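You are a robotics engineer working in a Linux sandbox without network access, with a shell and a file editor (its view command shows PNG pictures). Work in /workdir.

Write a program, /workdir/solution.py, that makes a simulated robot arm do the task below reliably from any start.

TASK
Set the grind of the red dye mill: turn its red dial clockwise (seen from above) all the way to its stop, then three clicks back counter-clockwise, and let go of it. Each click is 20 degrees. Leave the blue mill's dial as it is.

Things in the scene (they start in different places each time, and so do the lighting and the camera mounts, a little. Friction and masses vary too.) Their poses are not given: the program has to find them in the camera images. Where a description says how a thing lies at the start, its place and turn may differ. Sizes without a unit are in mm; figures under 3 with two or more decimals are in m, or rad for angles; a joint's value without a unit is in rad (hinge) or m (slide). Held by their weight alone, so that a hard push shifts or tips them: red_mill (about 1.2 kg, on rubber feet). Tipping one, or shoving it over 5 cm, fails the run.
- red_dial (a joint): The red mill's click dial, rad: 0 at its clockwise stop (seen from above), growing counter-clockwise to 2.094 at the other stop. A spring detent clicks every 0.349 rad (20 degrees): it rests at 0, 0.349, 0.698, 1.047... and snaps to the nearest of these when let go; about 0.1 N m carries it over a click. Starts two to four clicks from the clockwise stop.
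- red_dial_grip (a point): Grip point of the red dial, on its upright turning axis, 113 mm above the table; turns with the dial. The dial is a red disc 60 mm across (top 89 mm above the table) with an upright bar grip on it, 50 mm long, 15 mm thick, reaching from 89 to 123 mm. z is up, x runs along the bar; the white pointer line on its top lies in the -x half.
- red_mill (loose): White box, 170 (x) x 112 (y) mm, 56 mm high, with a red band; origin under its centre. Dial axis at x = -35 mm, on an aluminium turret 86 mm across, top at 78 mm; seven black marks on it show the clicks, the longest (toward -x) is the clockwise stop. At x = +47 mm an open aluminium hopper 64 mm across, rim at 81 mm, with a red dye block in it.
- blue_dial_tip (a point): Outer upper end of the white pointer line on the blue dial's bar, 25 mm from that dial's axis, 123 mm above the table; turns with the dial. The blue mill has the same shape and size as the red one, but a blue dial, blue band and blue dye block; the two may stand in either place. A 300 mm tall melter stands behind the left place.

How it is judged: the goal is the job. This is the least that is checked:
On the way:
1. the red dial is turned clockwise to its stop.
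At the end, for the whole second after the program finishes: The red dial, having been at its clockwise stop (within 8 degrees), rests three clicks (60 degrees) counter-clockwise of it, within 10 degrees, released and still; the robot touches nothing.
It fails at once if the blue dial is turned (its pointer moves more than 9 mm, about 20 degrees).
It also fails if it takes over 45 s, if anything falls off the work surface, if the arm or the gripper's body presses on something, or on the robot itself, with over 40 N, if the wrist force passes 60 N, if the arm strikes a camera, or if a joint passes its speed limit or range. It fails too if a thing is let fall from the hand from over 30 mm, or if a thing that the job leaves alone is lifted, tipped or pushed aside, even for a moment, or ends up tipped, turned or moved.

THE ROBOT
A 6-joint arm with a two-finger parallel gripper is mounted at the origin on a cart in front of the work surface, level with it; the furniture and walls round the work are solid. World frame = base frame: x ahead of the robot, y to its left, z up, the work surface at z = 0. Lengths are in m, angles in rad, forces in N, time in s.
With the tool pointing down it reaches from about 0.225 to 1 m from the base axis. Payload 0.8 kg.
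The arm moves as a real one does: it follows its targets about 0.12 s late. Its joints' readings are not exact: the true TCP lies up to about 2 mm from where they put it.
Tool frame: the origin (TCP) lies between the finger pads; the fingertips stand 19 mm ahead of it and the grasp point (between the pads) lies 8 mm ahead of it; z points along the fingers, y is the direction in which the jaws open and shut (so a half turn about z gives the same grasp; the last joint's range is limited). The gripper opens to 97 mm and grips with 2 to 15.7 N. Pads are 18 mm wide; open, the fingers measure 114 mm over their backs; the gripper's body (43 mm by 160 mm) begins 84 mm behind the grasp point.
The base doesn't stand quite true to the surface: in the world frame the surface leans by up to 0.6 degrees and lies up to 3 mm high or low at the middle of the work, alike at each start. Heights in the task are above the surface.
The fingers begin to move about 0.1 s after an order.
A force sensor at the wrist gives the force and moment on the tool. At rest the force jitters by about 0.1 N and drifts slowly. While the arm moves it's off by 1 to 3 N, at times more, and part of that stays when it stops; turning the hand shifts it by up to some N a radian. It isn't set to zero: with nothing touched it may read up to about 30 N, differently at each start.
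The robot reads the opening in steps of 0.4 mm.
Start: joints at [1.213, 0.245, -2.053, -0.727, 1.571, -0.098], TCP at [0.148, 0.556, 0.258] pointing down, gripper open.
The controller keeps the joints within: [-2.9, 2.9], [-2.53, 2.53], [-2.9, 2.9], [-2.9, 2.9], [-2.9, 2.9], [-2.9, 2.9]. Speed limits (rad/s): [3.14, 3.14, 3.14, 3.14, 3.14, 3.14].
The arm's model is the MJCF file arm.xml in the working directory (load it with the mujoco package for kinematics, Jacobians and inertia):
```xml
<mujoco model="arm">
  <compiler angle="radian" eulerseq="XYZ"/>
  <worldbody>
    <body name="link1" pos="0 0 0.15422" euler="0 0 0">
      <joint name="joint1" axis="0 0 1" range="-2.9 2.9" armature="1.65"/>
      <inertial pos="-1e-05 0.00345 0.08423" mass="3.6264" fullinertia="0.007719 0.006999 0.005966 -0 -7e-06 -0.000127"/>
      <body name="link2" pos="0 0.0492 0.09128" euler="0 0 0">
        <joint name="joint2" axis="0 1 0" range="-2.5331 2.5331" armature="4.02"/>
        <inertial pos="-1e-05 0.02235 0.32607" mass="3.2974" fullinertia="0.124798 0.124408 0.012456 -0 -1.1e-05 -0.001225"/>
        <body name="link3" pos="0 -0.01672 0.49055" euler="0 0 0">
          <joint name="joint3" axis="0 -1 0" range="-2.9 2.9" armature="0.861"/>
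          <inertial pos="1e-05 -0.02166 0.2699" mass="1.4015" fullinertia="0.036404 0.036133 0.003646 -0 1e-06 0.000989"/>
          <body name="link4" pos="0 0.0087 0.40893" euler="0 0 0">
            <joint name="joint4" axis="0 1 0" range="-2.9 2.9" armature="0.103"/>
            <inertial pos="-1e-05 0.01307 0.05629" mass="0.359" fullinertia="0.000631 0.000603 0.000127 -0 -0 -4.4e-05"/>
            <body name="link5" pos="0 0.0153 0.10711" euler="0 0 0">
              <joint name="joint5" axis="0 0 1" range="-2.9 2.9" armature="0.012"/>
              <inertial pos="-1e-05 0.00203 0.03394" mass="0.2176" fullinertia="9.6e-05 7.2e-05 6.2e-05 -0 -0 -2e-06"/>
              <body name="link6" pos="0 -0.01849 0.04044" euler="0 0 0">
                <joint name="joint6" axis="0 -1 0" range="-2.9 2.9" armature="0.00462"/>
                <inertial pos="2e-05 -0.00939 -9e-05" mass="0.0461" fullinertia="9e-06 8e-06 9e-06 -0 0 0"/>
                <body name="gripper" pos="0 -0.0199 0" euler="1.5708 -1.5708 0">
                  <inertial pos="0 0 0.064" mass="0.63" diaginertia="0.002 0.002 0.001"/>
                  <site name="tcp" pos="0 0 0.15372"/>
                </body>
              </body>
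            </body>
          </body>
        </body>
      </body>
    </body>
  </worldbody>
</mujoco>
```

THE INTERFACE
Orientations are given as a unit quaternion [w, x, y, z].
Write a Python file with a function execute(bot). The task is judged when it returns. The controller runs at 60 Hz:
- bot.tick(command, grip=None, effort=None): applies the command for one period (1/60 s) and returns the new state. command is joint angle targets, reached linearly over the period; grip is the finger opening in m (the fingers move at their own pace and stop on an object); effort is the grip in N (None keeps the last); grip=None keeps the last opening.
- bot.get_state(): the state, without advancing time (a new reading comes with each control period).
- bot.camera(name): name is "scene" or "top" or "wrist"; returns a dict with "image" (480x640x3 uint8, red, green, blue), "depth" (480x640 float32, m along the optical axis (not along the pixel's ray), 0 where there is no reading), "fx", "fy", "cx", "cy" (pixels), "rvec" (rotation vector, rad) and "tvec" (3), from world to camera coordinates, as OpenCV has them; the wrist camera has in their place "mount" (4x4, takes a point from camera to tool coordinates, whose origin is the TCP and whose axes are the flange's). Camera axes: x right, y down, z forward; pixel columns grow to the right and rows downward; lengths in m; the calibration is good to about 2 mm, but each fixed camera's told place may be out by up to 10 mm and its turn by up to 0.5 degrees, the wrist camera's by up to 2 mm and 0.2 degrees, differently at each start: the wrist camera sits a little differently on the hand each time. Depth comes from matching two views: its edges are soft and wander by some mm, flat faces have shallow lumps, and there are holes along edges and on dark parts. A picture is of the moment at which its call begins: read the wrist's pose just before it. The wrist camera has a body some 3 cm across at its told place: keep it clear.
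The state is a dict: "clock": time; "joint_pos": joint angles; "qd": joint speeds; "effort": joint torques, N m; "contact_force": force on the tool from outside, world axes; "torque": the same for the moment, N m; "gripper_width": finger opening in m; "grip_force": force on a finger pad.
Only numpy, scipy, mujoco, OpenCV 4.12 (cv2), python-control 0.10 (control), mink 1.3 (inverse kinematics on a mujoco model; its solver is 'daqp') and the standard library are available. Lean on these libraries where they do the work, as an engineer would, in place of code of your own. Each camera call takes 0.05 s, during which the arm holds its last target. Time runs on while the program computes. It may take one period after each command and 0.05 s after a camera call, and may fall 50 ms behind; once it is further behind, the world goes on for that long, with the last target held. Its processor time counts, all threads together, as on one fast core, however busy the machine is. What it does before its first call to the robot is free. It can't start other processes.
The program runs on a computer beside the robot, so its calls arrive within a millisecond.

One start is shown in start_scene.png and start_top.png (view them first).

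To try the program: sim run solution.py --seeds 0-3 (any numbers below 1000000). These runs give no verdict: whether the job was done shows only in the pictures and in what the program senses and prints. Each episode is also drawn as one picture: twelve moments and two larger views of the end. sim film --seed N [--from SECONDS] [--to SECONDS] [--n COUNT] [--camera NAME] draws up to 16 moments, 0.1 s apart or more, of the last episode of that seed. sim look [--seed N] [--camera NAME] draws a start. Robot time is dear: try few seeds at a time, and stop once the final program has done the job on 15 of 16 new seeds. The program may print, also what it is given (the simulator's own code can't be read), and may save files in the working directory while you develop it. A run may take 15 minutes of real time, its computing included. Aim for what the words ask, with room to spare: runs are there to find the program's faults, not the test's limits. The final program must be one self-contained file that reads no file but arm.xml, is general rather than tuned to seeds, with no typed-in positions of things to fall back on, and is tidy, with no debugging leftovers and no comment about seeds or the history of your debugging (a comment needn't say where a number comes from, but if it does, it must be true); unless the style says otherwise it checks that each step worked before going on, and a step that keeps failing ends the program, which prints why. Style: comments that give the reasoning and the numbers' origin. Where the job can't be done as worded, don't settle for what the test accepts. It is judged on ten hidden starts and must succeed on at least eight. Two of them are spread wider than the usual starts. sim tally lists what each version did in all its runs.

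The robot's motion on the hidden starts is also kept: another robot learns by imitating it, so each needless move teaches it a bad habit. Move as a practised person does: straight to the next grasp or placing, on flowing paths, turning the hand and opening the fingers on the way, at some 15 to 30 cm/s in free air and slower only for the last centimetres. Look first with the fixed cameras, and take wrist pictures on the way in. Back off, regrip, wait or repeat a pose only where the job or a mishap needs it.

View /workdir/start_scene.png

View /workdir/start_top.png

```bash
cd /workdir; ls -la; cat arm.xml | head -5; sim --help; sim run --help; sim look --help; nproc
```

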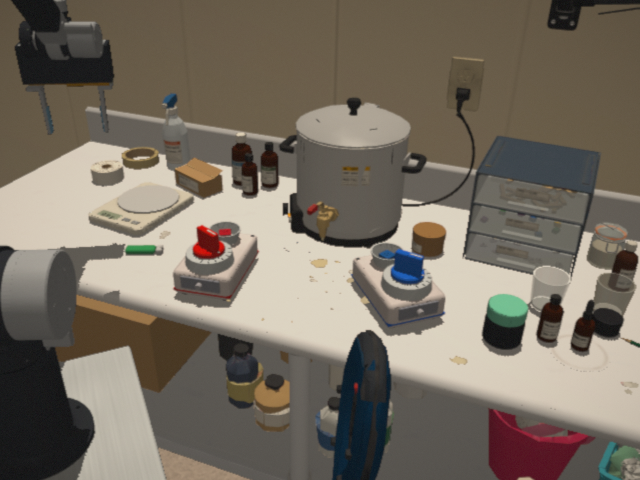

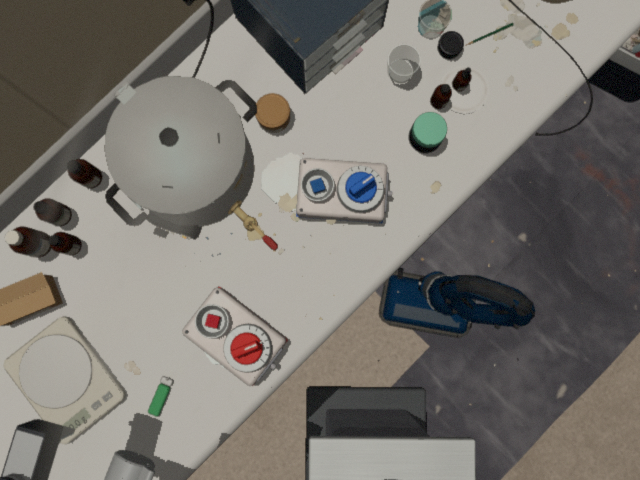

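```text
total 856
drwxr-xr-x  3 agent agent   4096 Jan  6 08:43 .
drwxr-xr-x 23 root  root    4096 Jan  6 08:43 ..
-rw-r--r--  1 agent agent   2066 Jan  1  1970 arm.xml
drwxr-xr-x  2 agent agent   4096 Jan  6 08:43 pics
-rw-r--r--  1 agent agent 387612 Jan  1  1970 start_scene.png
-rw-r--r--  1 agent agent 467717 Jan  1  1970 start_top.png
<mujoco model="arm">
  <compiler angle="radian" eulerseq="XYZ"/>
  <worldbody>
    <body name="link1" pos="0 0 0.15422" euler="0 0 0">
      <joint name="joint1" axis="0 0 1" range="-2.9 2.9" armature="1.65"/>
usage: sim [-h] {run,look,film,tally} ...

positional arguments:
  {run,look,film,tally}

options:
  -h, --help            show this help message and exit
usage: sim run [-h] [--seeds SEEDS] [--film] program

positional arguments:
  program

options:
  -h, --help     show this help message and exit
  --seeds SEEDS
  --film
usage: sim look [-h] [--seed SEED] [--camera CAMERA]

options:
  -h, --help       show this help message and exit
  --seed SEED
  --camera CAMERA
4
```

```bash
cd /workdir; ls pics; mkdir -p dev; cat > dev/snap.py <<'E'
import numpy as np, pickle, os
def execute(bot):
    s=bot.get_state()
    d={n:bot.camera(n) for n in ("scene","top","wrist")}
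    d['state']=s
    k=len([f for f in os.listdir('dev') if f.startswith('snap_')])
    pickle.dump(d,open(f'dev/snap_{k}.pkl','wb'))
    print(k,s)
    for n in ("scene","top","wrist"): print(n,{a:b for a,b in d[n].items() if a not in('image','depth')})
E
sim run dev/snap.py --seeds 0-5; ls dev pics
```

```text
seed 0: ran (1.45 s)
  peaks (forces smoothed over 0.04 s; joint_speed as a share of its limit): {'wrist_N': 0.01, 'joint_speed': 0.0}
  printed:
    3 {'clock': 0.0, 'joint_pos': array([ 1.21260666,  0.24579988, -2.05319576, -0.72615401,  1.57080674,
           -0.09840317]), 'qd': array([ 0.00154476, -0.00071342, -0.00299079,  0.00026821, -0.00285931,
           -0.00033456]), 'effort': array([ -0.07441765, -13.64095579,  10.01697312,  -1.54347529,
            -0.0143793 ,   0.02038854]), 'contact_force': array([  3.80134652,   7.31606652, -12.25504118]), 'torque': array([ 0.19039902, -0.23284279, -0.07941842]), 'grip_force': 0.0, 'gripper_width': 0.09638000000000001}
    scene {'fx': 630.7875473951898, 'fy': 630.7875473951898, 'cx': 320.01530015925607, 'cy': 244.27163080810942, 'rvec': array([ 2.0666198 , -0.47731814,  0.21502771]), 'tvec': array([-0.38021242,  0.27533342,  0.91039277])}
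    top {'fx': 719.1121635927732, 'fy': 719.1121635927732, 'cx': 314.60200220355813, 'cy': 239.31037108383404, 'rvec': array([ 2.17505097, -2.17592146,  0.08725714]), 'tvec': array([0.17481895, 0.52372994, 1.37021442])}
    wrist {'fx': 350.98431642617487, 'fy': 350.98431642617487, 'cx': 316.4884303735747, 'cy': 242.35417119352687, 'mount': array([[-2.55181494e-05, -9.65392807e-01, -2.60800168e-01,
             7.00843580e-02],
           [ 9.99999770e-01,  1.52154470e-04, -6.61069261e-04,
             1.34333096e-03],
           [ 6.77873420e-04, -2.60800124e-01,  9.65392581e-01,
            -1.34339263e-01],
           [ 0.00000000e+00,  0.00000000e+00,  0.00000000e+00,
             1.00000000e+00]])}
seed 1: ran (1.45 s)
  peaks (forces smoothed over 0.04 s; joint_speed as a share of its limit): {'wrist_N': 0.01, 'joint_speed': 0.0}
  printed:
    2 {'clock': 0.0, 'joint_pos': array([ 1.21260801,  0.24580111, -2.05319764, -0.72615535,  1.57080712,
           -0.09839961]), 'qd': array([-0.00046792,  0.00070539, -0.00256151,  0.0013584 ,  0.00274137,
            0.00220499]), 'effort': array([ -0.06338768, -13.70765392,  10.04214733,  -1.53592165,
             0.04182694,   0.04740893]), 'contact_force': array([ 1.09221263, -6.96757646, -3.15993807]), 'torque': array([-0.07607798,  0.02505577, -0.07406785]), 'grip_force': 0.0, 'gripper_width': 0.09638000000000001}
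    scene {'fx': 630.7875473951898, 'fy': 630.7875473951898, 'cx': 320.01530015925607, 'cy': 244.27163080810942, 'rvec': array([ 2.0730562 , -0.4605759 ,  0.24401239]), 'tvec': array([-0.40750941,  0.27789618,  0.88283632])}
    top {'fx': 719.1121635927732, 'fy': 719.1121635927732, 'cx': 314.60200220355813, 'cy': 239.31037108383404, 'rvec': array([ 2.1678397 , -2.20997165,  0.0632954 ]), 'tvec': array([0.1712983 , 0.48151692, 1.3756247 ])}
    wrist {'fx': 350.98431642617487, 'fy': 350.98431642617487, 'cx': 316.4884303735747, 'cy': 242.35417119352687, 'mount': array([[-2.55181494e-05, -9.65392807e-01, -2.60800168e-01,
             7.00842684e-02],
           [ 9.99999770e-01,  1.52154470e-04, -6.61069261e-04,
             1.34456331e-03],
           [ 6.77873420e-04, -2.60800124e-01,  9.65392581e-01,
            -1.34341889e-01],
           [ 0.00000000e+00,  0.00000000e+00,  0.00000000e+00,
             1.00000000e+00]])}
seed 2: ran (1.45 s)
  peaks (forces smoothed over 0.04 s; joint_speed as a share of its limit): {'wrist_N': 0.01, 'joint_speed': 0.0}
  printed:
    0 {'clock': 0.0, 'joint_pos': array([ 1.21260982,  0.24580116, -2.05319678, -0.72615413,  1.57080566,
           -0.09839853]), 'qd': array([-0.00083088, -0.00111179,  0.00177472,  0.00252966,  0.00133109,
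           -0.00247468]), 'effort': array([-7.42349241e-02, -1.37524891e+01,  1.00149854e+01, -1.54448927e+00,
           -9.76401682e-03, -3.65957610e-02]), 'contact_force': array([ -0.28412854,  -2.66087109, -10.51507071]), 'torque': array([ 0.07738768,  0.14958203, -0.0392167 ]), 'grip_force': 0.0, 'gripper_width': 0.09638000000000001}
    scene {'fx': 630.7875473951898, 'fy': 630.7875473951898, 'cx': 320.01530015925607, 'cy': 244.27163080810942, 'rvec': array([ 2.08267924, -0.44903313,  0.24312175]), 'tvec': array([-0.39071131,  0.25968143,  0.91108207])}
    top {'fx': 719.1121635927732, 'fy': 719.1121635927732, 'cx': 314.60200220355813, 'cy': 239.31037108383404, 'rvec': array([ 2.13948594, -2.2059647 ,  0.07877395]), 'tvec': array([0.178908  , 0.50414092, 1.39686363])}
    wrist {'fx': 350.98431642617487, 'fy': 350.98431642617487, 'cx': 316.4884303735747, 'cy': 242.35417119352687, 'mount': array([[-2.55181494e-05, -9.65392807e-01, -2.60800168e-01,
             7.00815860e-02],
           [ 9.99999770e-01,  1.52154470e-04, -6.61069261e-04,
             1.34715882e-03],
           [ 6.77873420e-04, -2.60800124e-01,  9.65392581e-01,
            -1.34345497e-01],
           [ 0.00000000e+00,  0.00000000e+00,  0.00000000e+00,
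             1.00000000e+00]])}
seed 3: ran (1.45 s)
  peaks (forces smoothed over 0.04 s; joint_speed as a share of its limit): {'wrist_N': 0.01, 'joint_speed': 0.0}
  printed:
    1 {'clock': 0.0, 'joint_pos': array([ 1.21260851,  0.24580092, -2.05319812, -0.72615429,  1.57080893,
           -0.09840032]), 'qd': array([-0.00131019,  0.00164653,  0.0002424 ,  0.00310903, -0.00100745,
           -0.00179119]), 'effort': array([-1.16806097e-01, -1.38278168e+01,  1.00035265e+01, -1.48742527e+00,
            1.42379896e-02, -7.25109479e-03]), 'contact_force': array([ 3.45108268, -0.01168949,  0.32655915]), 'torque': array([-0.00167535, -0.04480687, -0.02236381]), 'grip_force': 0.0, 'gripper_width': 0.09638000000000001}
    scene {'fx': 630.7875473951898, 'fy': 630.7875473951898, 'cx': 320.01530015925607, 'cy': 244.27163080810942, 'rvec': array([ 2.08631756, -0.40858558,  0.25036746]), 'tvec': array([-0.39348556,  0.26416602,  0.90309492])}
    top {'fx': 719.1121635927732, 'fy': 719.1121635927732, 'cx': 314.60200220355813, 'cy': 239.31037108383404, 'rvec': array([ 2.16929135, -2.19686311,  0.06689258]), 'tvec': array([0.16462717, 0.49969274, 1.39820132])}
    wrist {'fx': 350.98431642617487, 'fy': 350.98431642617487, 'cx': 316.4884303735747, 'cy': 242.35417119352687, 'mount': array([[-2.55181494e-05, -9.65392807e-01, -2.60800168e-01,
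             7.00830381e-02],
           [ 9.99999770e-01,  1.52154470e-04, -6.61069261e-04,
             1.34449976e-03],
           [ 6.77873420e-04, -2.60800124e-01,  9.65392581e-01,
            -1.34340818e-01],
           [ 0.00000000e+00,  0.00000000e+00,  0.00000000e+00,
             1.00000000e+00]])}
seed 4: ran (1.45 s)
  peaks (forces smoothed over 0.04 s; joint_speed as a share of its limit): {'wrist_N': 0.01, 'joint_speed': 0.0}
  printed:
    5 {'clock': 0.0, 'joint_pos': array([ 1.21260832,  0.24580117, -2.05319716, -0.72615321,  1.5708074 ,
           -0.09840041]), 'qd': array([-0.00022876,  0.00088153, -0.00090398,  0.00018038, -0.00177582,
            0.00035777]), 'effort': array([ -0.08310536, -13.79195384,  10.00329867,  -1.52431868,
            -0.05525201,  -0.02779068]), 'contact_force': array([-8.59144767, -0.72056076, -2.59764042]), 'torque': array([ 0.00701189,  0.27050403, -0.09020016]), 'grip_force': 0.0, 'gripper_width': 0.09638000000000001}
    scene {'fx': 630.7875473951898, 'fy': 630.7875473951898, 'cx': 320.01530015925607, 'cy': 244.27163080810942, 'rvec': array([ 2.10705417, -0.45840394,  0.23801642]), 'tvec': array([-0.39747045,  0.26837087,  0.90488132])}
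    top {'fx': 719.1121635927732, 'fy': 719.1121635927732, 'cx': 314.60200220355813, 'cy': 239.31037108383404, 'rvec': array([ 2.13794568, -2.21527652,  0.09548629]), 'tvec': array([0.17202177, 0.51755924, 1.35764709])}
    wrist {'fx': 350.98431642617487, 'fy': 350.98431642617487, 'cx': 316.4884303735747, 'cy': 242.35417119352687, 'mount': array([[-2.55181494e-05, -9.65392807e-01, -2.60800168e-01,
             7.00853846e-02],
           [ 9.99999770e-01,  1.52154470e-04, -6.61069261e-04,
             1.34420805e-03],
           [ 6.77873420e-04, -2.60800124e-01,  9.65392581e-01,
            -1.34341958e-01],
           [ 0.00000000e+00,  0.00000000e+00,  0.00000000e+00,
             1.00000000e+00]])}
seed 5: ran (1.45 s)
  peaks (forces smoothed over 0.04 s; joint_speed as a share of its limit): {'wrist_N': 0.01, 'joint_speed': 0.0}
  printed:
    4 {'clock': 0.0, 'joint_pos': array([ 1.21260862,  0.24579974, -2.05319751, -0.72615634,  1.57080766,
           -0.0984021 ]), 'qd': array([ 0.00088021,  0.00326401, -0.00149508, -0.0011182 ,  0.00046455,
           -0.00038033]), 'effort': array([ -0.07807421, -13.88517627,   9.95235292,  -1.50087519,
            -0.06890355,   0.02372324]), 'contact_force': array([ 1.67826404, -8.60665208, -1.68137819]), 'torque': array([-0.5092237 , -0.16926472,  0.35295408]), 'grip_force': 0.0, 'gripper_width': 0.09638000000000001}
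    scene {'fx': 630.7875473951898, 'fy': 630.7875473951898, 'cx': 320.01530015925607, 'cy': 244.27163080810942, 'rvec': array([ 2.05666318, -0.4798239 ,  0.24374706]), 'tvec': array([-0.39625525,  0.29849704,  0.87193993])}
    top {'fx': 719.1121635927732, 'fy': 719.1121635927732, 'cx': 314.60200220355813, 'cy': 239.31037108383404, 'rvec': array([ 2.14687579, -2.19624152,  0.0986942 ]), 'tvec': array([0.1700747 , 0.50777339, 1.38689859])}
    wrist {'fx': 350.98431642617487, 'fy': 350.98431642617487, 'cx': 316.4884303735747, 'cy': 242.35417119352687, 'mount': array([[-2.55181494e-05, -9.65392807e-01, -2.60800168e-01,
             7.00814432e-02],
           [ 9.99999770e-01,  1.52154470e-04, -6.61069261e-04,
             1.34640620e-03],
           [ 6.77873420e-04, -2.60800124e-01,  9.65392581e-01,
            -1.34343757e-01],
           [ 0.00000000e+00,  0.00000000e+00,  0.00000000e+00,
             1.00000000e+00]])}
6 run
dev:
snap.py
snap_0.pkl
snap_1.pkl
snap_2.pkl
snap_3.pkl
snap_4.pkl
snap_5.pkl

pics:
```

```bash
cd /workdir; cat > dev/v.py <<'E'
import pickle,cv2,numpy as np
D=[pickle.load(open(f'dev/snap_{k}.pkl','rb')) for k in range(6)]
for n in('top','scene'):
    im=[d[n]['image'][...,::-1] for d in D]
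    cv2.imwrite(f'dev/{n}.png',np.vstack([np.hstack(im[:3]),np.hstack(im[3:])]))
def cloud(c):
    R=cv2.Rodrigues(c['rvec'])[0];v,u=np.mgrid[:480,:640];z=c['depth']
    P=np.dstack([(u-c['cx'])/c['fx']*z,(v-c['cy'])/c['fy']*z,z]);return (P-c['tvec'])@R
rows=[]
for d in D:
    for n in('top','scene'):
        c=d[n];P=cloud(c);im=c['image'].astype(int)
        R=cv2.Rodrigues(c['rvec'])[0];print(n,(-R.T@c['tvec']).round(3),end=' ')
        for nm,m in(('red',(im[...,0]>2*im[...,1])&(im[...,0]>2*im[...,2])&(im[...,0]>60)),('blue',(im[...,2]>1.6*im[...,1])&(im[...,2]>2*im[...,0])&(im[...,2]>60))):
            m=m&(P[...,2]>.08)&(P[...,2]<.13)&(c['depth']>0)
            k,l,s,ce=cv2.connectedComponentsWithStats(m.astype('uint8'));i=1+s[1:,4].argmax()
            print(nm,s[i,4],np.median(P[l==i],0).round(3),end=' ')
            if nm=='red':
                u,v=ce[i].astype(int);sl=np.s_[v-40:v+40,u-40:u+40]
                a=cv2.resize(c['image'][sl][...,::-1],None,fx=4,fy=4,interpolation=0)
                h=cv2.applyColorMap(np.clip((P[sl][...,2]-.04)/.1*255,0,255).astype('uint8'),2);h[c['depth'][sl]==0]=0
                rows.append(np.vstack([a,cv2.resize(h,None,fx=4,fy=4,interpolation=0)]))
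        print()
cv2.imwrite('dev/z.png',np.vstack([np.hstack(rows[::2]),np.hstack(rows[1::2])]))
cv2.imwrite('dev/w.png',D[0]['wrist']['image'][...,::-1])
E
python3 dev/v.py
```

View /workdir/dev/top.png

View /workdir/dev/scene.png

View /workdir/dev/z.png

View /workdir/dev/w.png

```text
top [0.39  0.149 1.436] red 672 [0.703 0.049 0.104] blue 644 [0.386 0.254 0.104] 
scene [ 0.098 -0.746  0.695] red 755 [0.69  0.041 0.096] blue 479 [0.369 0.243 0.095] 
top [0.405 0.149 1.43 ] red 689 [0.365 0.303 0.104] blue 542 [0.607 0.003 0.1  ] 
scene [ 0.109 -0.734  0.7  ] red 383 [0.361 0.306 0.088] blue 684 [0.605 0.004 0.095] 
top [0.4   0.159 1.403] red 695 [0.388 0.203 0.092] blue 404 [0.636 0.059 0.09 ] 
scene [ 0.122 -0.73   0.689] red 626 [0.398 0.181 0.091] blue 716 [0.646 0.039 0.092] 
top [0.405 0.168 1.411] red 436 [0.619 0.117 0.092] blue 638 [0.387 0.288 0.096] 
scene [ 0.104 -0.749  0.691] red 717 [0.611 0.109 0.101] blue 96 [0.372 0.275 0.098] 
top [0.379 0.155 1.429] red 651 [0.323 0.33  0.092] blue 387 [0.614 0.012 0.09 ] 
scene [ 0.113 -0.719  0.69 ] red 680 [0.318 0.315 0.102] blue 695 [ 0.61  -0.004  0.093] 
top [0.403 0.156 1.398] red 383 [0.643 0.015 0.092] blue 188 [0.374 0.226 0.094] 
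scene [ 0.115 -0.724  0.715] red 784 [0.64  0.003 0.097] blue 184 [0.358 0.204 0.096]
```

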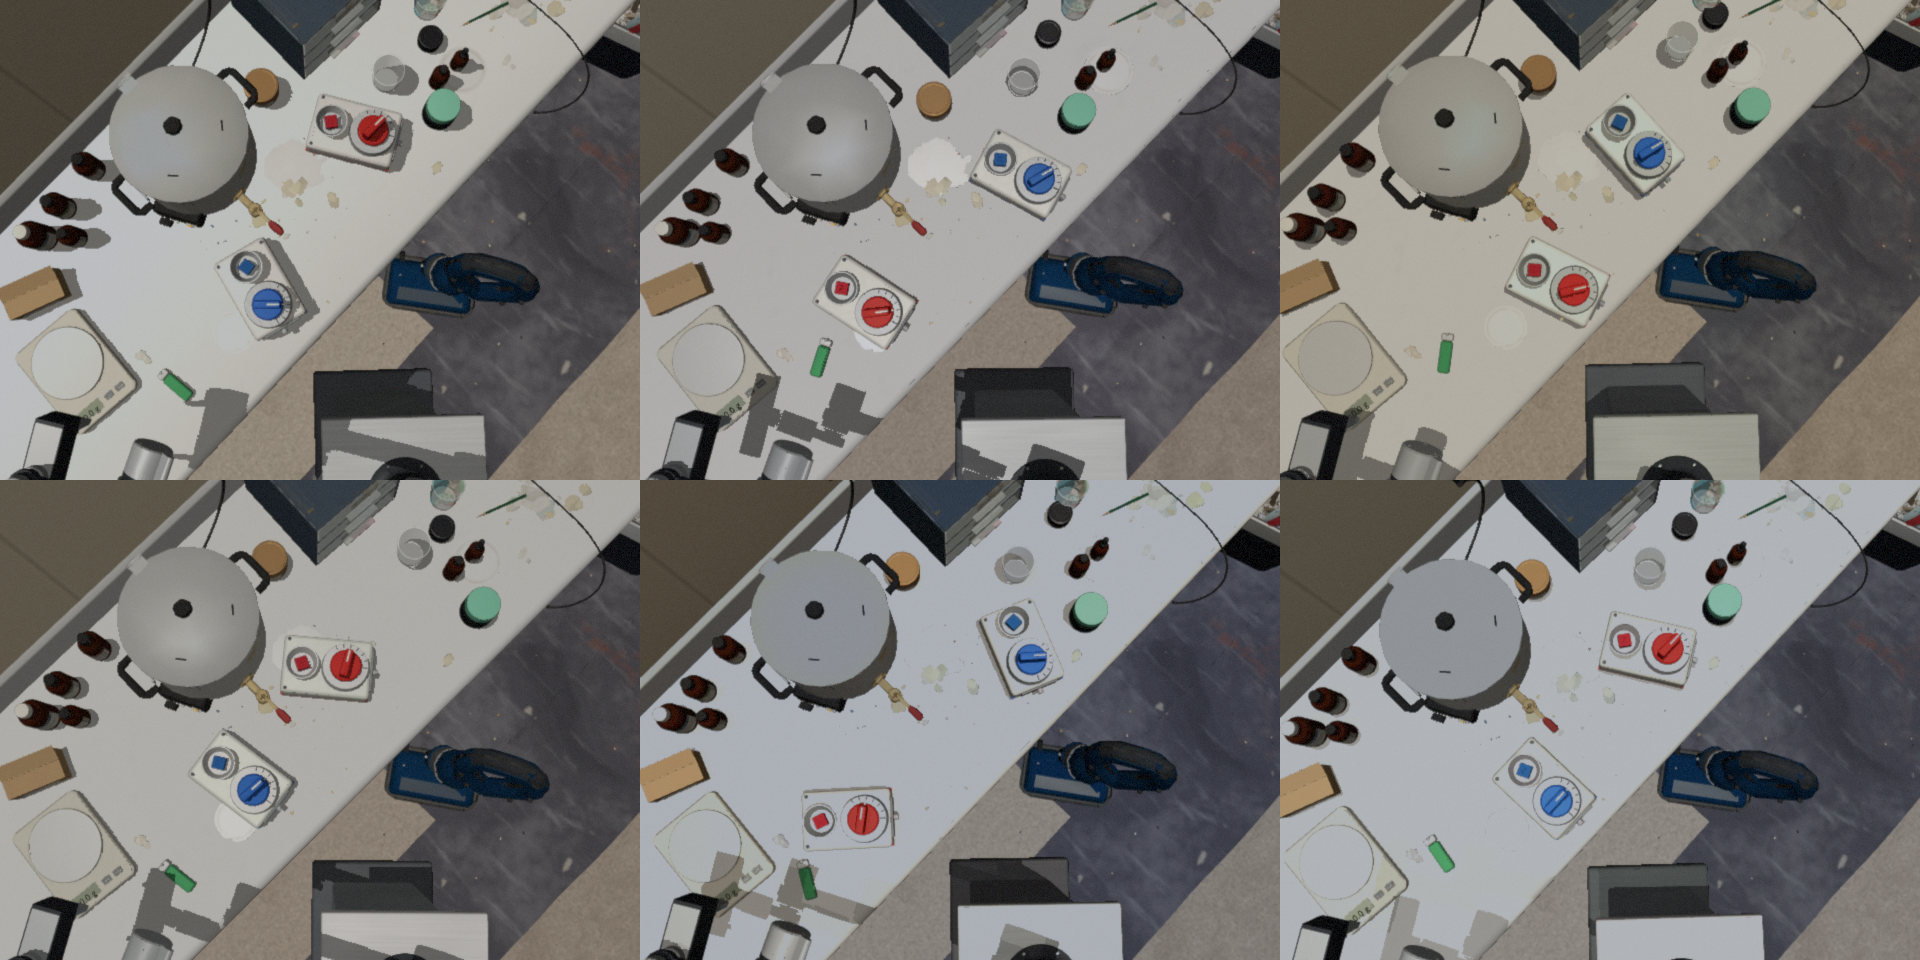

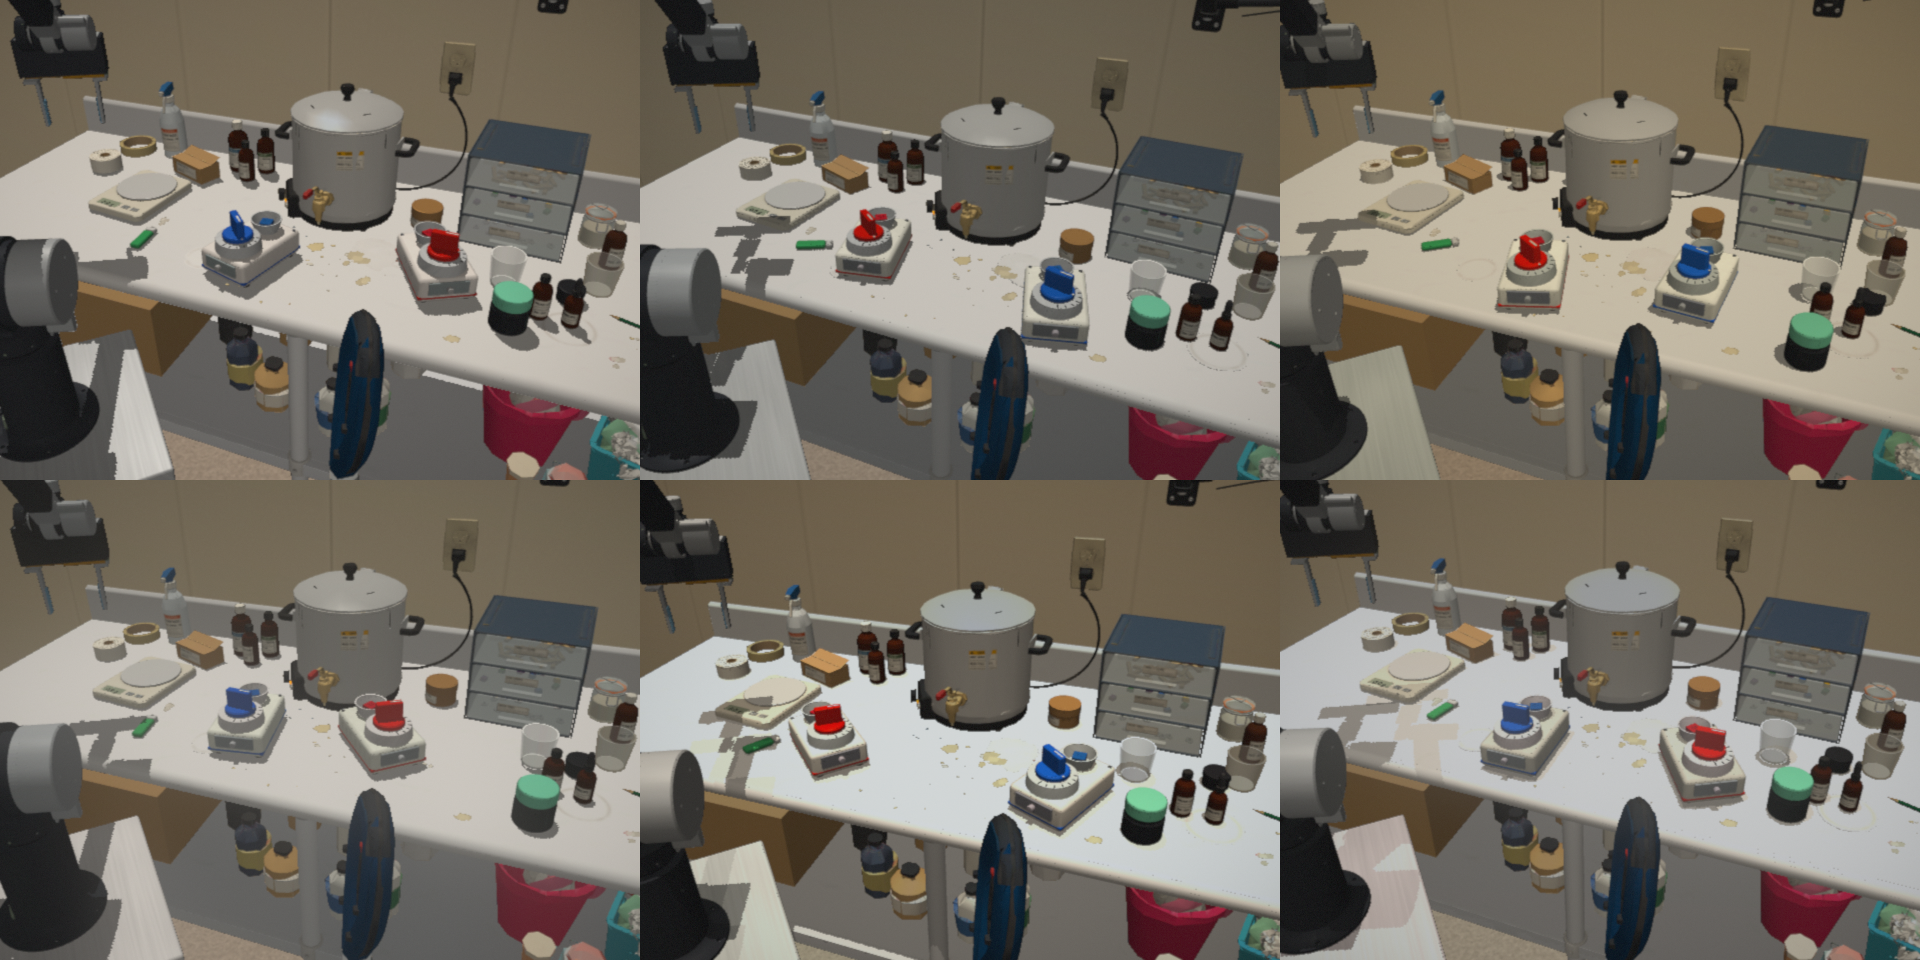

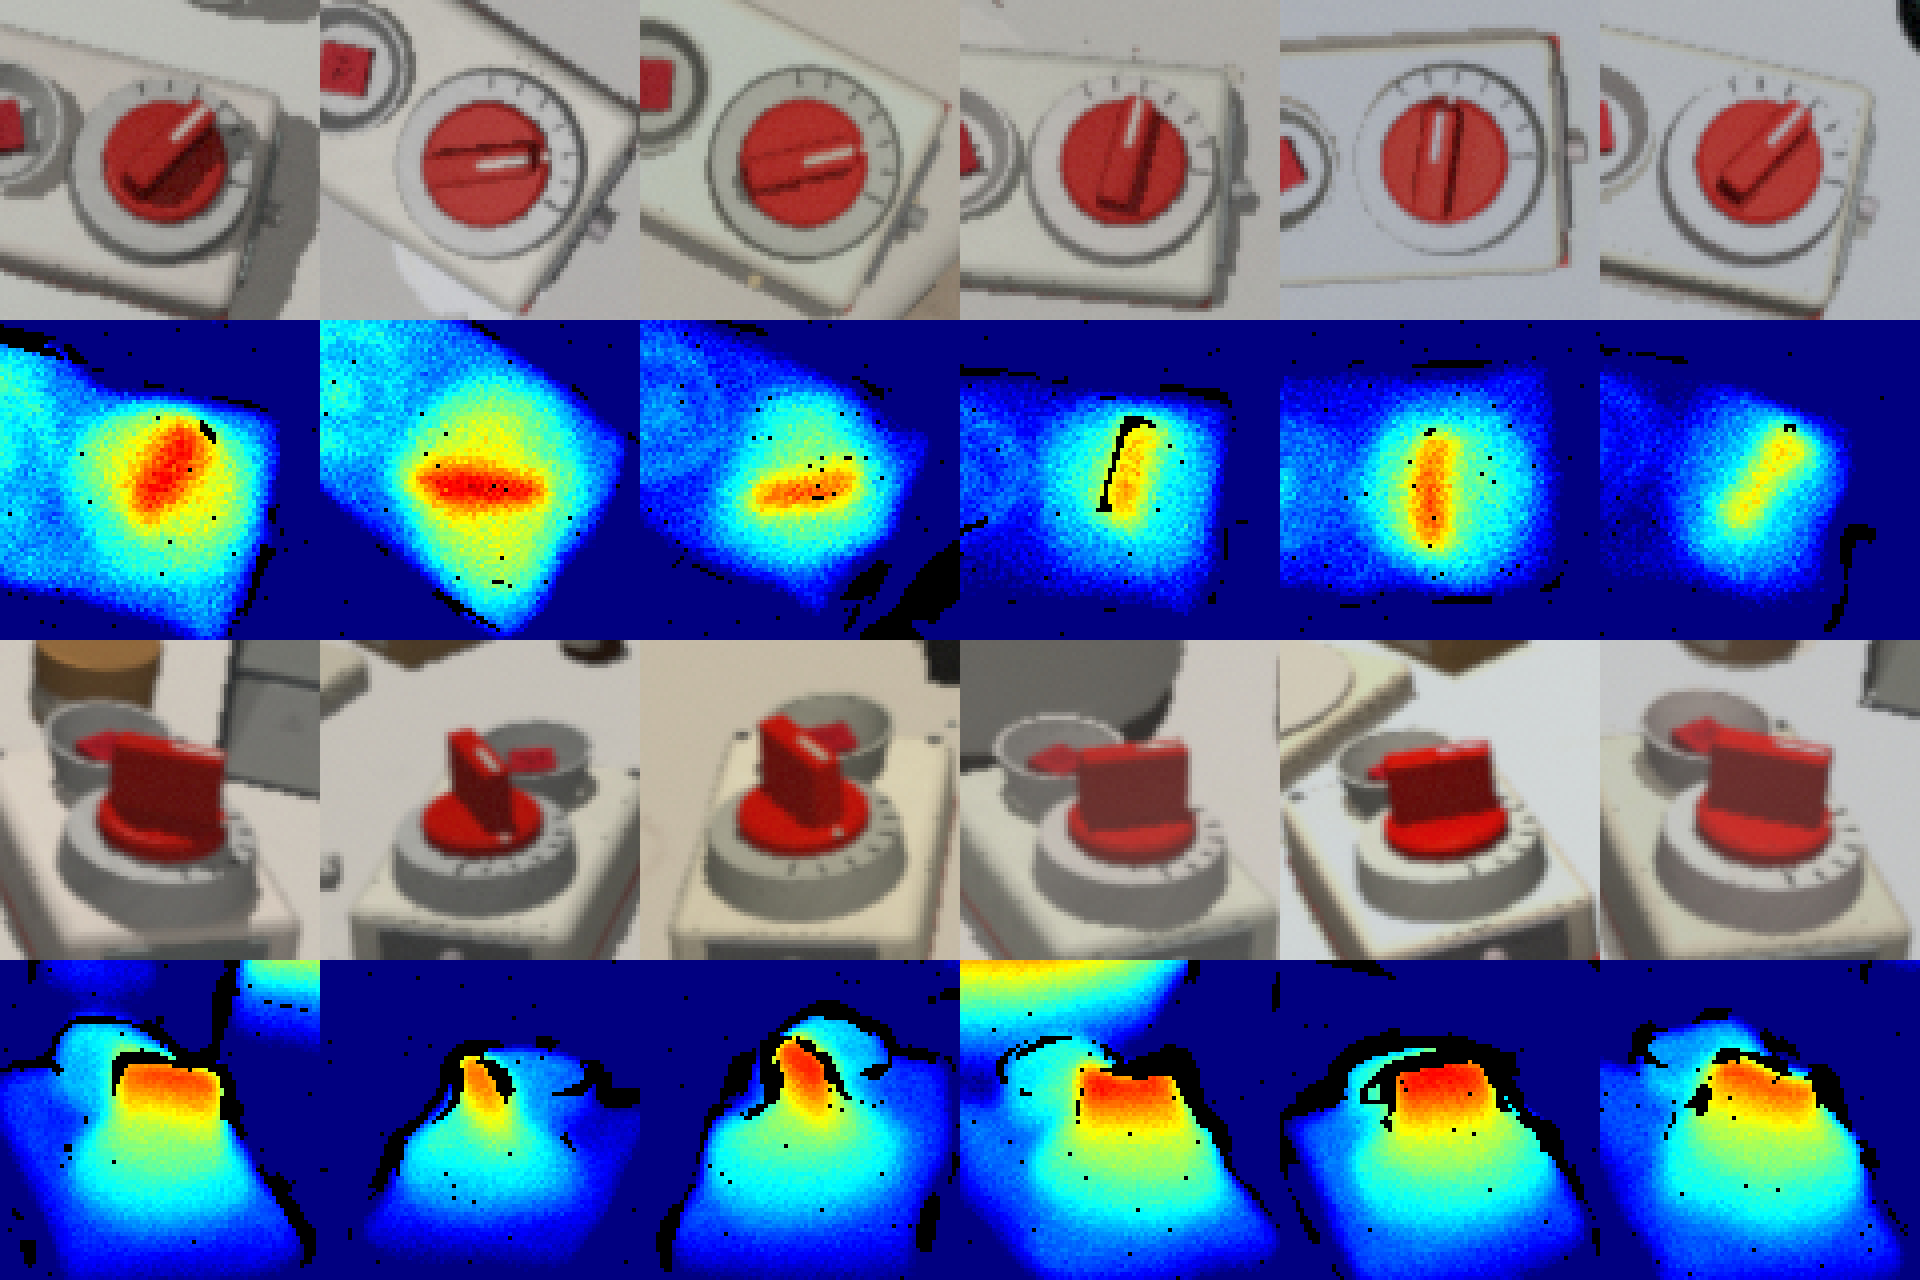

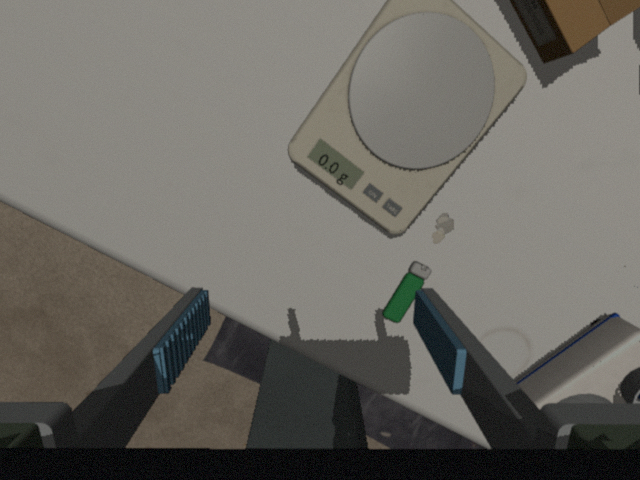

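```bash
cd /workdir; cat > dev/c.py <<'E'
import pickle,cv2,numpy as np,mujoco
D=[pickle.load(open(f'dev/snap_{k}.pkl','rb')) for k in range(6)]
def cloud(c):
    R=cv2.Rodrigues(c['rvec'])[0];v,u=np.mgrid[:480,:640];z=c['depth']
    P=np.dstack([(u-c['cx'])/c['fx']*z,(v-c['cy'])/c['fy']*z,z]);return ((P-c['tvec'])@R)[z>0]
ims=[]
for d in D:
    P=np.vstack([cloud(d['top'])]);P=P[np.argsort(P[:,2])]
    im=np.zeros((550,550),np.uint8)
    r=((1.05-P[:,0])*500).astype(int);c=((.8-P[:,1])*500).astype(int);ok=(r>=0)&(r<550)&(c>=0)&(c<550)
    im[r[ok],c[ok]]=np.clip(P[ok,2]/.35*255,0,255)
    im=cv2.applyColorMap(im,2)
    for g in range(0,550,50): im[g+25,::4]=255; im[::4,g]=255
    cv2.circle(im,(int((.8-.556)*500),int((1.05-.148)*500)),5,(255,255,255),-1)
    ims.append(im)
cv2.imwrite('dev/h.png',np.vstack([np.hstack(ims[:3]),np.hstack(ims[3:])]))
m=mujoco.MjModel.from_xml_path('arm.xml');d=mujoco.MjData(m);d.qpos=D[0]['state']['joint_pos'];mujoco.mj_forward(m,d)
print(d.site_xpos,d.site_xmat.reshape(3,3).round(3),d.xpos.round(3))
E
python3 dev/c.py
```

View /workdir/dev/h.png

```text
[[0.14754008 0.55525319 0.25673914]] [[ 0.257  0.966 -0.001]
 [ 0.966 -0.257 -0.002]
 [-0.002 -0.    -1.   ]] [[ 0.     0.     0.   ]
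 [ 0.     0.     0.154]
 [-0.046  0.017  0.246]
 [ 0.011  0.123  0.721]
 [ 0.11   0.412  0.449]
 [ 0.134  0.518  0.449]
 [ 0.148  0.556  0.43 ]
 [ 0.148  0.556  0.41 ]]
```

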